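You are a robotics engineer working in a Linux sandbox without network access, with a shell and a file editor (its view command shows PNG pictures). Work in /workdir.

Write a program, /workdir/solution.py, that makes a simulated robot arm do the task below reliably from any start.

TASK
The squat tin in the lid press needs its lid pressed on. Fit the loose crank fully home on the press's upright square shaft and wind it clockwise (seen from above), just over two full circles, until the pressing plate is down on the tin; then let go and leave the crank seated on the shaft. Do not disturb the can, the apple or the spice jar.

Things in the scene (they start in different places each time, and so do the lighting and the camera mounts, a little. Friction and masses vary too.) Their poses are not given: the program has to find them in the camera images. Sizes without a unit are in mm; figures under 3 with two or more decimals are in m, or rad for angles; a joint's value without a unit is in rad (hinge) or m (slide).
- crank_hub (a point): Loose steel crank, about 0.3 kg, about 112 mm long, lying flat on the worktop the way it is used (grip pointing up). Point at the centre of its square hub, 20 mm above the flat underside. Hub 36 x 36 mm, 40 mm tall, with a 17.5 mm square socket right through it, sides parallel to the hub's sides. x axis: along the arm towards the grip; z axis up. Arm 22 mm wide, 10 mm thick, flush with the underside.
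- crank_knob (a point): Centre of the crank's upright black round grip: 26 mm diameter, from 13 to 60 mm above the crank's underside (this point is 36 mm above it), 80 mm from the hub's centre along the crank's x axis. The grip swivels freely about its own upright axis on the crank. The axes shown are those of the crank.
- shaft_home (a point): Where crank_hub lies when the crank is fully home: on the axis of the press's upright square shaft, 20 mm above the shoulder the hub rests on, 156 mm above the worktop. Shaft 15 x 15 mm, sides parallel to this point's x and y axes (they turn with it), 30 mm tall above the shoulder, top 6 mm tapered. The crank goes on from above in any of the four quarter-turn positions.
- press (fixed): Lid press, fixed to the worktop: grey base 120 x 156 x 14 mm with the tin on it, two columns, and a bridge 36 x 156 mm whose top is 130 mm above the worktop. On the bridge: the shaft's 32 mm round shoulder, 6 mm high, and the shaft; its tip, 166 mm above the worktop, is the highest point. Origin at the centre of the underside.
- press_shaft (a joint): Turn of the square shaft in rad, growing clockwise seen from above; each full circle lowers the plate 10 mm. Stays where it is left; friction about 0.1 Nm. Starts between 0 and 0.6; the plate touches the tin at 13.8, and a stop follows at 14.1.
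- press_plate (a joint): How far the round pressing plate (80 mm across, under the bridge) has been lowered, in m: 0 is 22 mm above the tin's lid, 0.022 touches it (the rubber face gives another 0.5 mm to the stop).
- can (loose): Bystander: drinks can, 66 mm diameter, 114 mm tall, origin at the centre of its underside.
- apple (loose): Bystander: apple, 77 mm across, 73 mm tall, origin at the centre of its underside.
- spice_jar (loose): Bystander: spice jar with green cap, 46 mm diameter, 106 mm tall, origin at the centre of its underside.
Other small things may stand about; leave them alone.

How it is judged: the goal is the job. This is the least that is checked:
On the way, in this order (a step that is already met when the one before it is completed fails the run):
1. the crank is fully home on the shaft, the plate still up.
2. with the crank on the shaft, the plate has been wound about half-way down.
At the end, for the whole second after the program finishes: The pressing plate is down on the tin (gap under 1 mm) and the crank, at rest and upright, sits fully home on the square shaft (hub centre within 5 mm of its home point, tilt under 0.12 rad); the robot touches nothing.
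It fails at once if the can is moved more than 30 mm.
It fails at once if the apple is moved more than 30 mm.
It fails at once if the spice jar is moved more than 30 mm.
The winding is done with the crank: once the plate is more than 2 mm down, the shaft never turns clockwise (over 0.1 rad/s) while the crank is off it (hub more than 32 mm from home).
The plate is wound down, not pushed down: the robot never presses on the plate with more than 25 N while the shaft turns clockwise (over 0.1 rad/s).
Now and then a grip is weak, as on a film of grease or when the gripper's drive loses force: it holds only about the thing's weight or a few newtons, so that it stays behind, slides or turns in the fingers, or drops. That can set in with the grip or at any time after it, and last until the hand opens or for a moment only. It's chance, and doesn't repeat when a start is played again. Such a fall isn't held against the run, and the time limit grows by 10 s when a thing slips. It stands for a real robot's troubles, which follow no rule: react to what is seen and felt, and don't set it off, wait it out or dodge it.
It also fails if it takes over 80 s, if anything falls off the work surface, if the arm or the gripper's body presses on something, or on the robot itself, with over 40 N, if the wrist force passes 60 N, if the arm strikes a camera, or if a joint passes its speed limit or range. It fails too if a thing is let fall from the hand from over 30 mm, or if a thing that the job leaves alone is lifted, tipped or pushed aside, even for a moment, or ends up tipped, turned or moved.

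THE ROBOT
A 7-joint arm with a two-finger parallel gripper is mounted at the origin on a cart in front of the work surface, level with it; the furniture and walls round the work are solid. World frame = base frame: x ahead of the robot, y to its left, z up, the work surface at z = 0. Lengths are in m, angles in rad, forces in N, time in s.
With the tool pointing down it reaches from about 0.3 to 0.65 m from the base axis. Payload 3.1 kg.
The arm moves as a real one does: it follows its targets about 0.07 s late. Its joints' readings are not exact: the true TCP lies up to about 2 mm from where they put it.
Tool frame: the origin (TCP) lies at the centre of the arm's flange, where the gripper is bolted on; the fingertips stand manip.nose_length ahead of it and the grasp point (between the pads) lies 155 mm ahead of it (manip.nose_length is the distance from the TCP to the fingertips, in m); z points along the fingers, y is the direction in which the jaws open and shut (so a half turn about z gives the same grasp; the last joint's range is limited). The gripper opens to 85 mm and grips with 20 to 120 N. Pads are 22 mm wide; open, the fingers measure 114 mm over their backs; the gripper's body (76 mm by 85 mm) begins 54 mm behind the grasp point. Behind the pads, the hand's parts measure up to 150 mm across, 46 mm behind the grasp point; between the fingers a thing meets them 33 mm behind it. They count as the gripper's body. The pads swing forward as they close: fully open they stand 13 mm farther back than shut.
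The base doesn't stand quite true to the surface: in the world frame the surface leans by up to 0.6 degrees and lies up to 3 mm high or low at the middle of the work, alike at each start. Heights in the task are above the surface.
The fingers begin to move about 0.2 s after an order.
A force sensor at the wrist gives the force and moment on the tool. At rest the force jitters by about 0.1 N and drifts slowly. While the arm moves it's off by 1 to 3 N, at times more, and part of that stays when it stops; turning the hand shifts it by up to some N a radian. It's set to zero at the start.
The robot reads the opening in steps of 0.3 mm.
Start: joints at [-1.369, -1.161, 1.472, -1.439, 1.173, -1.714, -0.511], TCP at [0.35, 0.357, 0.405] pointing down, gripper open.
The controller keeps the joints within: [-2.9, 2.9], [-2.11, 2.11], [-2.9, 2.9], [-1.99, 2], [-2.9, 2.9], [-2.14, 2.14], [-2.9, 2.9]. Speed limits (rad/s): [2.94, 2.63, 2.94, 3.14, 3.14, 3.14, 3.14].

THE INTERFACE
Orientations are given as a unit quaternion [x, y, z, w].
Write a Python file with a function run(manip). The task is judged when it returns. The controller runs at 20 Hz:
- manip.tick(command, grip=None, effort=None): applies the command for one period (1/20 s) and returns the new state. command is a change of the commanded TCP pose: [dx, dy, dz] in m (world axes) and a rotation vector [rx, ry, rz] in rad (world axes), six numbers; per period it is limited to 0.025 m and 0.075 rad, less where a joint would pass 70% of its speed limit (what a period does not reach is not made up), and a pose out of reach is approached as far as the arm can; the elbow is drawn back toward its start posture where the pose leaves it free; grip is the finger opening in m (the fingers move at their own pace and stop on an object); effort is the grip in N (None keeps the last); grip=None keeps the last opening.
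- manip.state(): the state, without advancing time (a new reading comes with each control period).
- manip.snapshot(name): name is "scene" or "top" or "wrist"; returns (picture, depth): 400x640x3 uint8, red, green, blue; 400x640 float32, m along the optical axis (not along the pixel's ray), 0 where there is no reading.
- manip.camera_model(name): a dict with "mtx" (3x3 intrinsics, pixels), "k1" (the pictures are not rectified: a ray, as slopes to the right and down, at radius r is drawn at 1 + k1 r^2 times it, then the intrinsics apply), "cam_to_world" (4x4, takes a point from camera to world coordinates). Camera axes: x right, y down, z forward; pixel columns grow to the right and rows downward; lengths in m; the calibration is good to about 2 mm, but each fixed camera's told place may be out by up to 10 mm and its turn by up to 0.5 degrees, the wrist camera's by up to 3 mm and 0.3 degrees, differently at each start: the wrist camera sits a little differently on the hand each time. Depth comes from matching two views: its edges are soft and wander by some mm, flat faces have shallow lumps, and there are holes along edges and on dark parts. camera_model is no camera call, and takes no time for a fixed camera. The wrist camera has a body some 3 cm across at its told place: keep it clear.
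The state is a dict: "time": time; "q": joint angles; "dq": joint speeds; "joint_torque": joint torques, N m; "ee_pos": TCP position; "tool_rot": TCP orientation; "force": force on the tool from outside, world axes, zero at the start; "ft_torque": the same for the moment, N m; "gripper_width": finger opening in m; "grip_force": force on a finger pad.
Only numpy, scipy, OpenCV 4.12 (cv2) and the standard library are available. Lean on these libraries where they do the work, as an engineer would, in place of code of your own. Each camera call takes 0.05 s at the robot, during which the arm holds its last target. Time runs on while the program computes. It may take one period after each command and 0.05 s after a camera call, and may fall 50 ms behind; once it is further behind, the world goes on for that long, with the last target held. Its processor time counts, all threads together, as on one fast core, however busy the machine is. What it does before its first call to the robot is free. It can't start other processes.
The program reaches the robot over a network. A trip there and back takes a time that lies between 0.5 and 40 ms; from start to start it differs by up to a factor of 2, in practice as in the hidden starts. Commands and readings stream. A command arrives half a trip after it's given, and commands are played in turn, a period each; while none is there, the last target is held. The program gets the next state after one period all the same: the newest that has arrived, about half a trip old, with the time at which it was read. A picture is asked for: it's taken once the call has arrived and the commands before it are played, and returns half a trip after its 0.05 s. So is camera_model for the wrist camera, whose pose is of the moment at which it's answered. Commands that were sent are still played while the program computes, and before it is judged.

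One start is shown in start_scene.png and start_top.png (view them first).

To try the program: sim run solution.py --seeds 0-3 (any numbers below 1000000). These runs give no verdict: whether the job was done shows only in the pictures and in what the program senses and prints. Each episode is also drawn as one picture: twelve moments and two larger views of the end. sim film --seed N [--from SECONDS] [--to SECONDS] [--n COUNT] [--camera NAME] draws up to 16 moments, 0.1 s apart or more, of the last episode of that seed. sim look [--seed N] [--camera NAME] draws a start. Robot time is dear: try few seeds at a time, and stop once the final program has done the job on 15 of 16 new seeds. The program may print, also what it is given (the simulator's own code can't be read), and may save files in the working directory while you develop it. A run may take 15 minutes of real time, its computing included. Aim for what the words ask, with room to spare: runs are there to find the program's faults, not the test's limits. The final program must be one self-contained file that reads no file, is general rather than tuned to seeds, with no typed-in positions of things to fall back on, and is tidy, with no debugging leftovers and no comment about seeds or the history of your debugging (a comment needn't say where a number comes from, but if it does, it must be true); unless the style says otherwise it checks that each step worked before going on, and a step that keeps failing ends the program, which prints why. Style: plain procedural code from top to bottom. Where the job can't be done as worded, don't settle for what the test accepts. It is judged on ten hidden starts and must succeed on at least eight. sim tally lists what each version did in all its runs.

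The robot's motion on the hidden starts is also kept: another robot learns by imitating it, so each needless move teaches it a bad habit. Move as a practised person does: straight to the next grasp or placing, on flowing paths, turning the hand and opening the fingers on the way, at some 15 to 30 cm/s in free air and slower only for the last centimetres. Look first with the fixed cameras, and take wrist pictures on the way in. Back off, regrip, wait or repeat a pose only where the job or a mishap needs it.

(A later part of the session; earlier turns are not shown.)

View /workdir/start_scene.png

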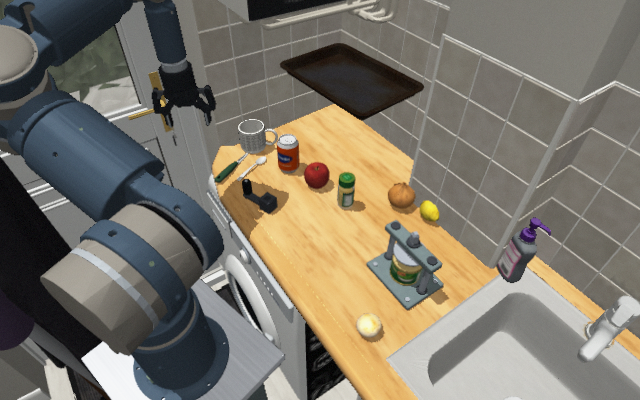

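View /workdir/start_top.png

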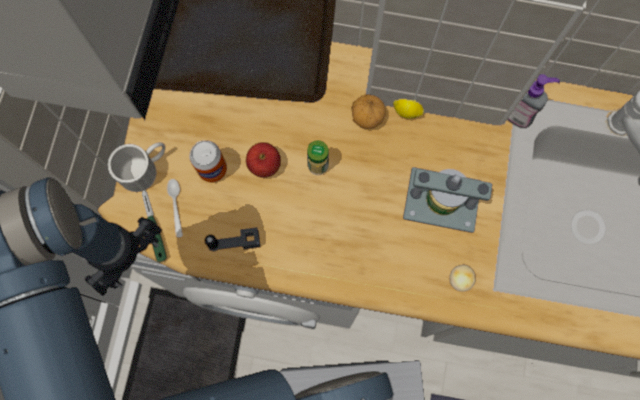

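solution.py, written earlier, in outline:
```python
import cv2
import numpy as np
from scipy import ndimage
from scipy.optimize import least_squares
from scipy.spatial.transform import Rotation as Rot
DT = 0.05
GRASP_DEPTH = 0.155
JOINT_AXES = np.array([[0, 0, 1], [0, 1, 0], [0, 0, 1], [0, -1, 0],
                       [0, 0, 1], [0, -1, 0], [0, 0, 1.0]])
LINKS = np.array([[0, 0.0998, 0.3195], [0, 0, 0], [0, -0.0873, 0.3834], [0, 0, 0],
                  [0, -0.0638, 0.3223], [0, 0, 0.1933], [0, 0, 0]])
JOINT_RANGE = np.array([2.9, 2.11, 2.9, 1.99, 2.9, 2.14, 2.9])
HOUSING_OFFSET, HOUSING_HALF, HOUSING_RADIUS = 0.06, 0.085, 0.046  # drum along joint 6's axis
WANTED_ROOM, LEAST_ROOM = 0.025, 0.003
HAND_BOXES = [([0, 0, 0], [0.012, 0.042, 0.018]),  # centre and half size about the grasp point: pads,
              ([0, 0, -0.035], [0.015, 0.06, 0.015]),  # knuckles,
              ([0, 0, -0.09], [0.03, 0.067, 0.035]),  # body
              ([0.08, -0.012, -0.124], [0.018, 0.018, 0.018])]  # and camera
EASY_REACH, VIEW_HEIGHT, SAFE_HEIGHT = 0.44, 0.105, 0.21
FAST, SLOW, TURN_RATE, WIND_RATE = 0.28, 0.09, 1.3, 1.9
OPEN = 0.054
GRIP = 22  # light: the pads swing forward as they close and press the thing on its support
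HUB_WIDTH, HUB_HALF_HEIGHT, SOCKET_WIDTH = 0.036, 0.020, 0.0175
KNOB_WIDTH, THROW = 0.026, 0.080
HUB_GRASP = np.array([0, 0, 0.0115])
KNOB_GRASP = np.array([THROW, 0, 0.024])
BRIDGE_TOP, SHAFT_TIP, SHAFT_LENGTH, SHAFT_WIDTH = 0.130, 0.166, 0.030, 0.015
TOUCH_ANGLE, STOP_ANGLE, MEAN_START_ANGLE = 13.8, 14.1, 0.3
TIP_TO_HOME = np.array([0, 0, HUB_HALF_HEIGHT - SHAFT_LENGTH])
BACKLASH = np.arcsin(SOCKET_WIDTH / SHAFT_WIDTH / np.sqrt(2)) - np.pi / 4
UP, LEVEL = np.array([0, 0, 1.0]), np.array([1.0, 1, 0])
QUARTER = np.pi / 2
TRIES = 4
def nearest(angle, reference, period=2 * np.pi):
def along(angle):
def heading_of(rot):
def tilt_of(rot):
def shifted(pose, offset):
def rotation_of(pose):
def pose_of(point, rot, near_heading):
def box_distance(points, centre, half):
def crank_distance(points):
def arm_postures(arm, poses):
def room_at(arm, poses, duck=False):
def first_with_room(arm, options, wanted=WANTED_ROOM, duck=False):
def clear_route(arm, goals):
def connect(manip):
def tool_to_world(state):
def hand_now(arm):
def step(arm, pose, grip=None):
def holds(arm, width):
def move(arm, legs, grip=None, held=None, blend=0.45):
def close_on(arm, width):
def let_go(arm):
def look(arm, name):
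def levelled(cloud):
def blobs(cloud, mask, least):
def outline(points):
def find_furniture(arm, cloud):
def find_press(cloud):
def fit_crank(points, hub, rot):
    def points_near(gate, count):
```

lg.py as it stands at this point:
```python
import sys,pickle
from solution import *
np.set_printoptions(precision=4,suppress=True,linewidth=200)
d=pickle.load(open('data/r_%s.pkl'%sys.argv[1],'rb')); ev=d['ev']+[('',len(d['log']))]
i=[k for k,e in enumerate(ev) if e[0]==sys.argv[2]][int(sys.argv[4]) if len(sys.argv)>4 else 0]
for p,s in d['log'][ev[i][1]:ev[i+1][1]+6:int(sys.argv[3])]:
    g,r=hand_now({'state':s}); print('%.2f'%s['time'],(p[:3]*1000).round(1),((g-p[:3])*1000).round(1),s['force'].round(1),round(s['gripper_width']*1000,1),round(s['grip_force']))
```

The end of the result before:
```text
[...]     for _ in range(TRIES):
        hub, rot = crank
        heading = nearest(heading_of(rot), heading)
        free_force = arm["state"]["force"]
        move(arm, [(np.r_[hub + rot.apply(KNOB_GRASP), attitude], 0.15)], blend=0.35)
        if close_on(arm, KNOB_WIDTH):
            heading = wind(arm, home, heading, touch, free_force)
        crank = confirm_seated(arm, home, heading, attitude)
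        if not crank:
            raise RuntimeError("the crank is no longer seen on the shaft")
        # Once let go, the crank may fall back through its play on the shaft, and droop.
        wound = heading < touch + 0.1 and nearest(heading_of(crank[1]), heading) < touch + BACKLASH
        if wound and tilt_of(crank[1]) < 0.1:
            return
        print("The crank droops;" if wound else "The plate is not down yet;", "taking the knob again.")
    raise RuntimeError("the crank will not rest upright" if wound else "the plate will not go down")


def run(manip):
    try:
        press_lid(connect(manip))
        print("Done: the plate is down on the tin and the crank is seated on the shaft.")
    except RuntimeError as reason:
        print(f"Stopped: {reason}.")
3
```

```bash
cd /workdir; sed -n '/seed 106: ran/,/seed 107: ran/p' out.txt | grep -v room; python3 lg.py 2884 lower_onto_shaft 1 | sed -n 12,45p; cat > an7.py <<'E'
import sys,pickle
from solution import *
d=pickle.load(open('data/r_%s.pkl'%sys.argv[1],'rb')); row=[]
for n,c,s in d['looks'][-6:]:
    z=c[...,2]; im=cv2.applyColorMap(np.uint8(np.clip(np.nan_to_num(z-.12)/.1,0,1)*255),cv2.COLORMAP_TURBO); im[np.isnan(z)]=255; row.append(im)
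cv2.imwrite('m.png',np.vstack([np.hstack(row[:3]),np.hstack(row[3:])]))
E
python3 an7.py 2884
```

View /workdir/m.png

```text
seed 106: ran (32.44 s, 0.2 s of it while the program computed)
  peaks (forces smoothed over 0.04 s; joint_speed as a share of its limit): {'wrist_N': 29.48, 'joint_speed': 0.37}
  printed:
    0.09 find_press ([ 0.5283 -0.2736  0.166 ], 3.0462)
    0.09 find_crank ([0.4259 0.0715 0.02  ], R(h1.700 t0.000))
    1.95 refit_crank ([0.4279 0.0789 0.0186], R(h1.711 t0.007))
    3.21 close_on True
    5.36 carry True
    5.54 find_shaft ([ 0.5287 -0.2652  0.1641], 0.9551)
    5.54 find_held_crank ([-0.0005  0.0014  0.0105], R(h-1.572 t3.137))
    8.04 lower_onto_shaft 0.0240
    The hub caught on the shaft; looking again.
    9.28 find_shaft ([ 0.5289 -0.264   0.1645], 0.9724)
    9.28 find_held_crank ([-0.0004  0.0002  0.0106], R(h-1.573 t3.135))
    12.43 lower_onto_shaft 0.0019
    12.43 winding_attitude [-0.4626 -0.1116 -0.2237]
    13.96 refit_crank ([ 0.529  -0.2618  0.1535], R(h0.970 t0.055))
    15.11 close_on True
    22.96 wind -12.6130
    24.34 refit_crank ([ 0.5308 -0.2625  0.1555], R(h0.214 t0.116))
    The crank droops; taking the knob again.
    25.69 close_on True
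    26.29 wind -12.6039
    27.68 refit_crank ([ 0.5308 -0.2615  0.1564], R(h0.258 t0.173))
    The plate is not down yet; taking the knob again.
    29.02 close_on True
    29.68 wind -12.6033
    31.06 refit_crank None
    Stopped: the crank is no longer seen on the shaft.
    key 2884 q1 -2.835 -1.368 q4 -1.953
    peakF [('find_crank', 2), ('refit_crank', 1), ('close_on', 19), ('carry', 6), ('find_held_crank', 4), ('lower_onto_shaft', 18), ('find_held_crank', 4), ('lower_onto_shaft', 33), ('winding_attitude', 3), ('refit_crank', 2), ('close_on', 6), ('wind', 25), ('refit_crank', 2), ('close_on', 3), ('wind', 10), ('refit_crank', 3), ('close_on', 3), ('wind', 10)]
seed 107: ran (21.17 s, 0.18 s of it while the program computed)
6.79 [ 529.7 -264.7  192. ] [-0.3 -0.1  2.7] [ 0.4 -0.  -3. ] 35.7 22
6.84 [ 529.7 -264.6  190.8] [-0.4 -0.6  2.6] [ 0.5  0.1 -2.9] 35.7 22
6.89 [ 529.8 -264.4  189.9] [-0.5 -1.1  2.4] [ 0.2 -0.2 -3.2] 35.7 22
6.94 [ 529.8 -264.2  189.1] [-0.7 -1.6  2. ] [ 0.1 -0.4 -2.8] 35.7 22
6.99 [ 529.9 -264.   188.5] [-1.  -2.2  1.6] [ 1.3  0.7 -1.7] 35.7 23
7.04 [ 530.  -263.7  187.4] [-1.1 -2.6  1.9] [2.6 3.6 2.6] 35.7 23
7.09 [ 530.1 -263.6  187.4] [-1.2 -2.7  1.3] [ 3.1  5.9 11.9] 35.7 24
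7.14 [ 530.2 -263.4  189.7] [-1.2 -2.8 -1.4] [ 2.   4.4 16.9] 35.7 25
7.19 [ 530.2 -263.2  190.7] [-1.2 -2.9 -2.5] [ 0.9  0.9 12.7] 35.7 24
7.24 [ 530.3 -262.9  191.5] [-1.3 -3.2 -3.3] [ 1.3  1.9 11.9] 35.7 24
7.29 [ 530.4 -262.8  192.3] [-1.3 -3.3 -4.1] [ 1.6  2.1 11.8] 35.7 24
7.34 [ 530.4 -262.7  193.1] [-1.3 -3.3 -4.9] [ 1.5  2.  11.6] 35.7 24
7.39 [ 530.4 -262.7  193.8] [-1.3 -3.4 -5.6] [ 0.3  2.1 10.3] 35.7 24
7.44 [ 530.4 -262.6  194.5] [-1.1 -3.4 -6.1] [-3.  -1.2  6. ] 35.7 23
7.49 [ 530.3 -262.6  194.7] [-0.8 -2.9 -6.3] [ 0.6  0.1 -3.3] 35.7 23
7.54 [ 530.3 -262.3  194.2] [-0.9 -2.6 -5.7] [ 0.1 -0.3 -3.1] 35.7 23
7.59 [ 530.4 -262.1  193.5] [-0.9 -2.2 -4.8] [ 0.1  0.3 -3. ] 35.7 23
7.64 [ 530.4 -262.   192.4] [-0.8 -2.  -3.6] [ 0.3 -0.2 -2.9] 35.7 23
7.69 [ 530.5 -261.9  191.3] [-0.8 -1.7 -2.4] [ 0.1 -0.3 -3. ] 35.7 23
7.74 [ 530.5 -261.9  190.1] [-0.5 -0.9 -1.2] [ 0.6  0.  -3.3] 35.7 23
7.79 [ 530.5 -262.   188.9] [-0.1 -0.   0.1] [-1.  -3.1 -2.3] 35.7 23
7.84 [ 530.4 -262.1  188.2] [0.3 0.6 0.7] [-3.6 -7.7 -0.8] 35.7 23
7.89 [ 530.3 -262.3  187.4] [0.3 1.  1.4] [ 0.1 -9.2  2.4] 35.7 23
7.94 [ 530.3 -262.5  187.3] [0.1 1.1 1.4] [ 1.  -3.3  7.2] 35.7 24
7.99 [ 530.3 -262.6  188.4] [-0.1  1.1  0.1] [ 2.5 -0.9  5.9] 35.7 24
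8.04 [ 530.4 -262.7  189.3] [-0.1  1.1 -0.7] [ 2.8 -1.   4.7] 35.7 24
8.09 [ 530.4 -262.7  189.3] [-0.1  1.1 -0.8] [ 2.6 -1.2  4.8] 35.7 24
8.14 [ 530.4 -262.7  189.7] [-0.1  1.1 -1.2] [ 2.6 -1.3  4.8] 35.7 24
8.19 [ 530.4 -262.7  190.7] [-0.1  1.  -2.2] [ 2.6 -1.   5. ] 35.7 24
8.24 [ 530.4 -262.7  192.5] [-0.1  1.  -4. ] [ 2.1 -1.3  2.6] 35.7 23
8.29 [ 530.4 -262.7  195.2] [-0.   1.1 -6.3] [-0.9 -2.7 -4. ] 35.7 23
8.34 [ 530.3 -262.6  198.7] [ 0.4  0.9 -8.5] [ 1.2 -0.9 -3.9] 35.7 23
8.39 [ 529.9 -262.6  202.6] [ 1.   1.6 -9.9] [-0.1 -0.3 -3.9] 35.7 23
8.44 [ 528.8 -262.4  206.4] [ 2.5  2.5 -9.9] [ 0.6  0.3 -3.5] 35.7 23
```

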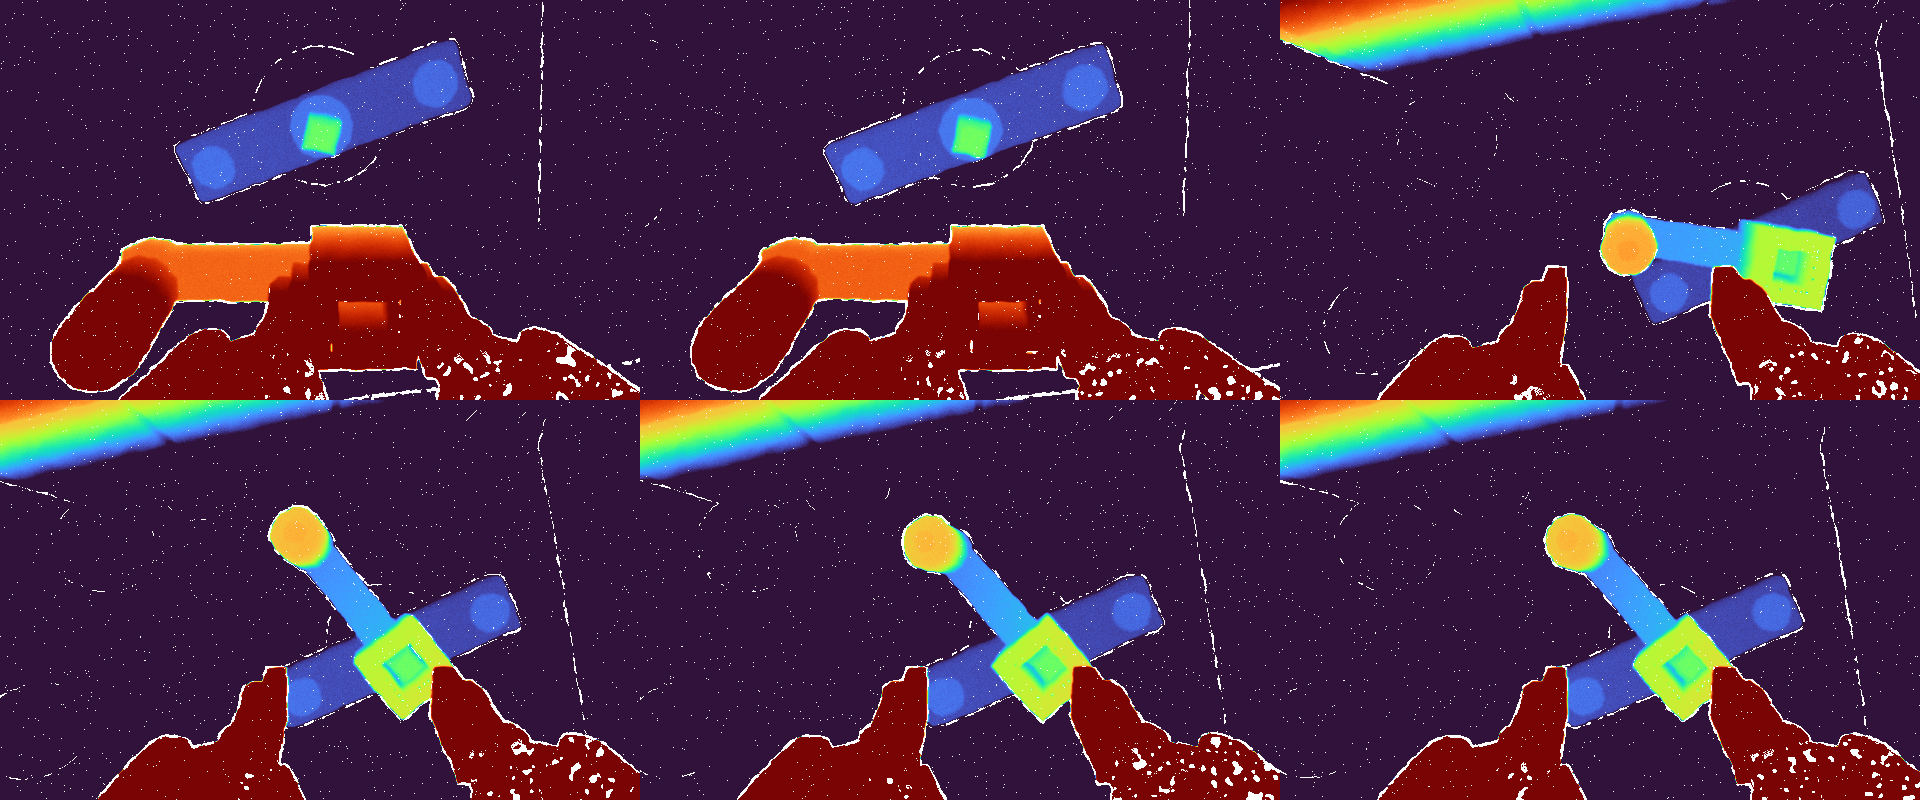

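```bash
cd /workdir; cat > an8.py <<'E'
import sys,pickle,glob,time
from solution import *
np.set_printoptions(precision=3,suppress=True,linewidth=200)
for k,i,h,a in (('2884',-3,[.529,-.264,.1545],-.047),('2884',-2,[.529,-.264,.1545],-.04),('2884',-1,[.529,-.264,.1545],-.04),('0614',-1,[.527,-.26,.153],.16),('0811',-2,[.487,-.2,.1535],.97),('8742',-2,[.52,-.196,.153],.52)):
    c=pickle.load(open('data/r_%s.pkl'%k,'rb'))['looks'][i][1]; cr=(np.array(h)+.004*UP,Rot.from_rotvec(a*UP))
    for it in range(3):
        t=time.process_time(); r=refit_crank(c,*cr); t=time.process_time()-t
        if r is None: print(k,None); cr=(cr[0],Rot.from_rotvec(.25*UP)); continue
        cr=r; P=c[np.abs(c[...,2]-cr[0][2]-.018)<.032]; D=abs(crank_distance(cr[1].inv().apply(P-cr[0]))); print(k,i,cr[0],cr[1].as_euler('xyz'),'inl',np.mean(D[D<.01]<.003).round(2),np.median(D[D<.01]).round(4),round(t,3))
E
python3 an8.py; python3 lg.py 2884 wind 1 1
```

```text
2884 -3 [ 0.531 -0.263  0.156] [-0.039  0.111  0.214] inl 0.93 0.0005 0.033
2884 -3 [ 0.531 -0.263  0.155] [-0.033  0.111  0.224] inl 0.93 0.0005 0.026
2884 -3 [ 0.531 -0.263  0.156] [-0.044  0.112  0.219] inl 0.93 0.0005 0.024
2884 None
2884 -2 [ 0.531 -0.262  0.156] [-0.11   0.134  0.261] inl 0.93 0.0005 0.03
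2884 -2 [ 0.531 -0.262  0.157] [-0.107  0.136  0.258] inl 0.93 0.0005 0.024
2884 None
2884 -1 [ 0.531 -0.262  0.156] [-0.099  0.134  0.251] inl 0.93 0.0005 0.032
2884 -1 [ 0.53  -0.262  0.156] [-0.101  0.131  0.249] inl 0.93 0.0005 0.024
0614 -1 [ 0.528 -0.26   0.155] [-0.016  0.084  0.332] inl 0.96 0.0005 0.03
0614 -1 [ 0.528 -0.26   0.155] [-0.025  0.08   0.334] inl 0.96 0.0005 0.024
0614 -1 [ 0.528 -0.26   0.155] [-0.015  0.084  0.334] inl 0.96 0.0005 0.024
0811 -2 [ 0.487 -0.199  0.155] [0.019 0.1   0.969] inl 0.95 0.0004 0.03
0811 -2 [ 0.487 -0.199  0.155] [0.023 0.101 0.97 ] inl 0.95 0.0004 0.024
0811 -2 [ 0.487 -0.199  0.155] [0.019 0.098 0.971] inl 0.95 0.0004 0.025
8742 -2 [ 0.521 -0.197  0.154] [0.017 0.116 0.533] inl 0.93 0.0005 0.028
8742 -2 [ 0.521 -0.197  0.155] [0.011 0.116 0.534] inl 0.93 0.0005 0.031
8742 -2 [ 0.521 -0.197  0.154] [0.    0.116 0.529] inl 0.93 0.0005 0.026
25.74 [ 610.1 -245.7  172.6] [ 0.7  0.9 -3.3] [ 0.2 -0.6  3.2] 25.4 22
25.79 [ 609.7 -247.7  174.1] [ 1.1  3.  -4.8] [-0.2 -0.8  2.7] 25.4 22
25.84 [ 609.6 -250.4  175.2] [ 1.2  5.3 -5.3] [-0.9 -0.1  0.5] 25.4 22
25.89 [ 609.6 -253.9  176. ] [ 1.4  7.2 -4.7] [-1.7  0.3 -2.4] 25.0 22
25.94 [ 609.6 -257.3  176.7] [ 1.7  7.7 -3.2] [-2.1  1.  -4. ] 25.0 22
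25.99 [ 609.6 -260.2  177.1] [ 2.   6.4 -1.6] [-2.7  0.1 -4.4] 25.0 22
26.04 [ 609.5 -262.4  177.4] [ 2.1  5.1 -0.6] [-0.8 -0.  -3.3] 25.0 22
26.09 [ 609.3 -264.1  177.7] [ 2.1  3.7 -0. ] [ 1.5  2.  -1.9] 25.0 22
26.14 [ 609.2 -265.5  177.9] [2.  2.7 0.3] [ 4.1  3.5 -1.3] 25.0 22
26.19 [ 609.1 -267.   178. ] [1.8 2.4 0.4] [ 5.7  4.7 -0.3] 25.0 22
26.24 [ 609.1 -268.4  178.1] [1.8 2.6 0.5] [ 5.3  5.7 -1. ] 25.0 22
26.29 [ 609.  -269.8  178.2] [1.9 3.  0.5] [ 4.9  6.6 -1.3] 25.0 22
26.34 [ 609.  -269.8  178.2] [1.9 1.9 0.5] [ 4.2  7.7 -1.4] 25.0 22
26.39 [ 609.  -269.8  178.2] [1.9 0.9 0.5] [ 3.9  8.4 -1.6] 25.0 22
26.44 [ 609.  -269.8  178.2] [1.8 0.5 0.4] [ 5.   8.2 -0.6] 25.0 22
26.49 [ 609.  -269.8  178.2] [1.8 0.5 0.4] [ 5.4  8.  -1.1] 25.0 22
26.54 [ 609.  -269.8  178.2] [1.7 0.3 0.5] [2.  4.  0.3] 26.6 3
26.59 [ 609.  -269.8  178.2] [ 1.2 -0.2  0.5] [0.  0.1 0.1] 33.5 0
26.64 [ 609.  -269.8  178.2] [ 0.9 -0.4  0.5] [-0.3 -0.1  0.2] 41.0 0
26.69 [ 609.  -269.8  178.6] [ 0.9 -0.4  0.2] [ 0.1  0.3 -0. ] 48.2 0
26.74 [ 609.  -269.8  180.2] [ 0.9 -0.5 -1.4] [ 0.4  0.5 -0.2] 53.5 0
26.79 [ 609.  -269.8  184. ] [ 0.5 -0.6 -5.1] [ 0.7  0.2 -0.3] 53.8 0
26.84 [ 609.  -269.8  190.2] [ -0.4  -0.  -10.8] [ 0.4  0.6 -0.4] 54.1 0
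26.89 [ 609.  -269.8  198.6] [ -1.    0.9 -17.3] [ 0.3 -0.  -0.7] 54.1 0
26.94 [ 608.6 -269.6  207.9] [ -0.8   1.6 -22.2] [ 0.5  0.3 -1.1] 54.1 0
26.99 [ 606.6 -268.5  216.3] [  1.4   0.8 -22.8] [ 1.   1.2 -0.9] 54.1 0
27.04 [ 602.1 -266.1  222.6] [  6.1  -1.8 -18.6] [ 0.1 -0.2 -0.1] 54.1 0
27.09 [ 594.5 -261.9  226.4] [ 12.5  -6.3 -11.5] [1.5 1.5 1. ] 54.1 0
27.14 [ 584.3 -256.4  228.1] [ 18.9 -12.7  -3.8] [ 1.7 -0.6  1.5] 54.1 0
27.19 [ 572.8 -250.1  228.5] [ 23.4 -17.7   2. ] [ 1.9 -0.8  1.8] 54.1 0
27.24 [ 562.  -244.2  228.5] [ 24.  -19.6   4.7] [ 1.4 -1.   2. ] 54.1 0
27.29 [ 553.4 -239.5  228.5] [ 20.4 -18.5   5. ] [0.7 0.2 0.6] 54.1 0
27.34 [ 547.7 -236.4  228.5] [ 14.4 -15.1   4.4] [-0.9 -0.4  0.7] 54.1 0
27.39 [ 544.8 -234.9  228.5] [  8.2 -10.8   3.9] [-0.7  0.1  0.2] 54.1 0
27.44 [ 543.9 -234.3  228.5] [ 3.4 -7.1  3.8] [-1.6  1.   0.3] 54.1 0
27.49 [ 543.7 -234.3  228.5] [ 1.1 -4.5  3.8] [-0.8  0.5  0.6] 54.1 0
27.54 [ 543.7 -234.3  228.5] [ 0.6 -3.1  3.7] [-0.4  0.3  0.3] 54.1 0
27.59 [ 543.7 -234.3  228.5] [ 0.8 -2.7  3.7] [0.4 0.1 0.3] 54.1 0
27.73 [ 543.9 -234.3  228.3] [ 0.6 -2.7  3.9] [ 0.2 -0.1  0.5] 54.1 0
27.77 [ 544.8 -234.3  227.5] [-0.3 -2.5  4.7] [ 0.3 -0.1  0.4] 54.1 0
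27.82 [ 546.9 -234.4  225.7] [-2.4 -2.   6.5] [ 0.2 -0.5  0.1] 54.1 0
27.88 [ 550.4 -234.6  222.5] [-5.8 -1.6  9.6] [ 0.3 -0.2  1. ] 54.1 0
27.93 [ 555.1 -234.9  218.3] [-10.6  -1.   12.5] [-0.2 -0.7  1.2] 54.1 0
27.98 [ 560.5 -235.2  213.5] [-13.8   0.2  14.2] [-1.9 -1.3  1.1] 54.1 0
```

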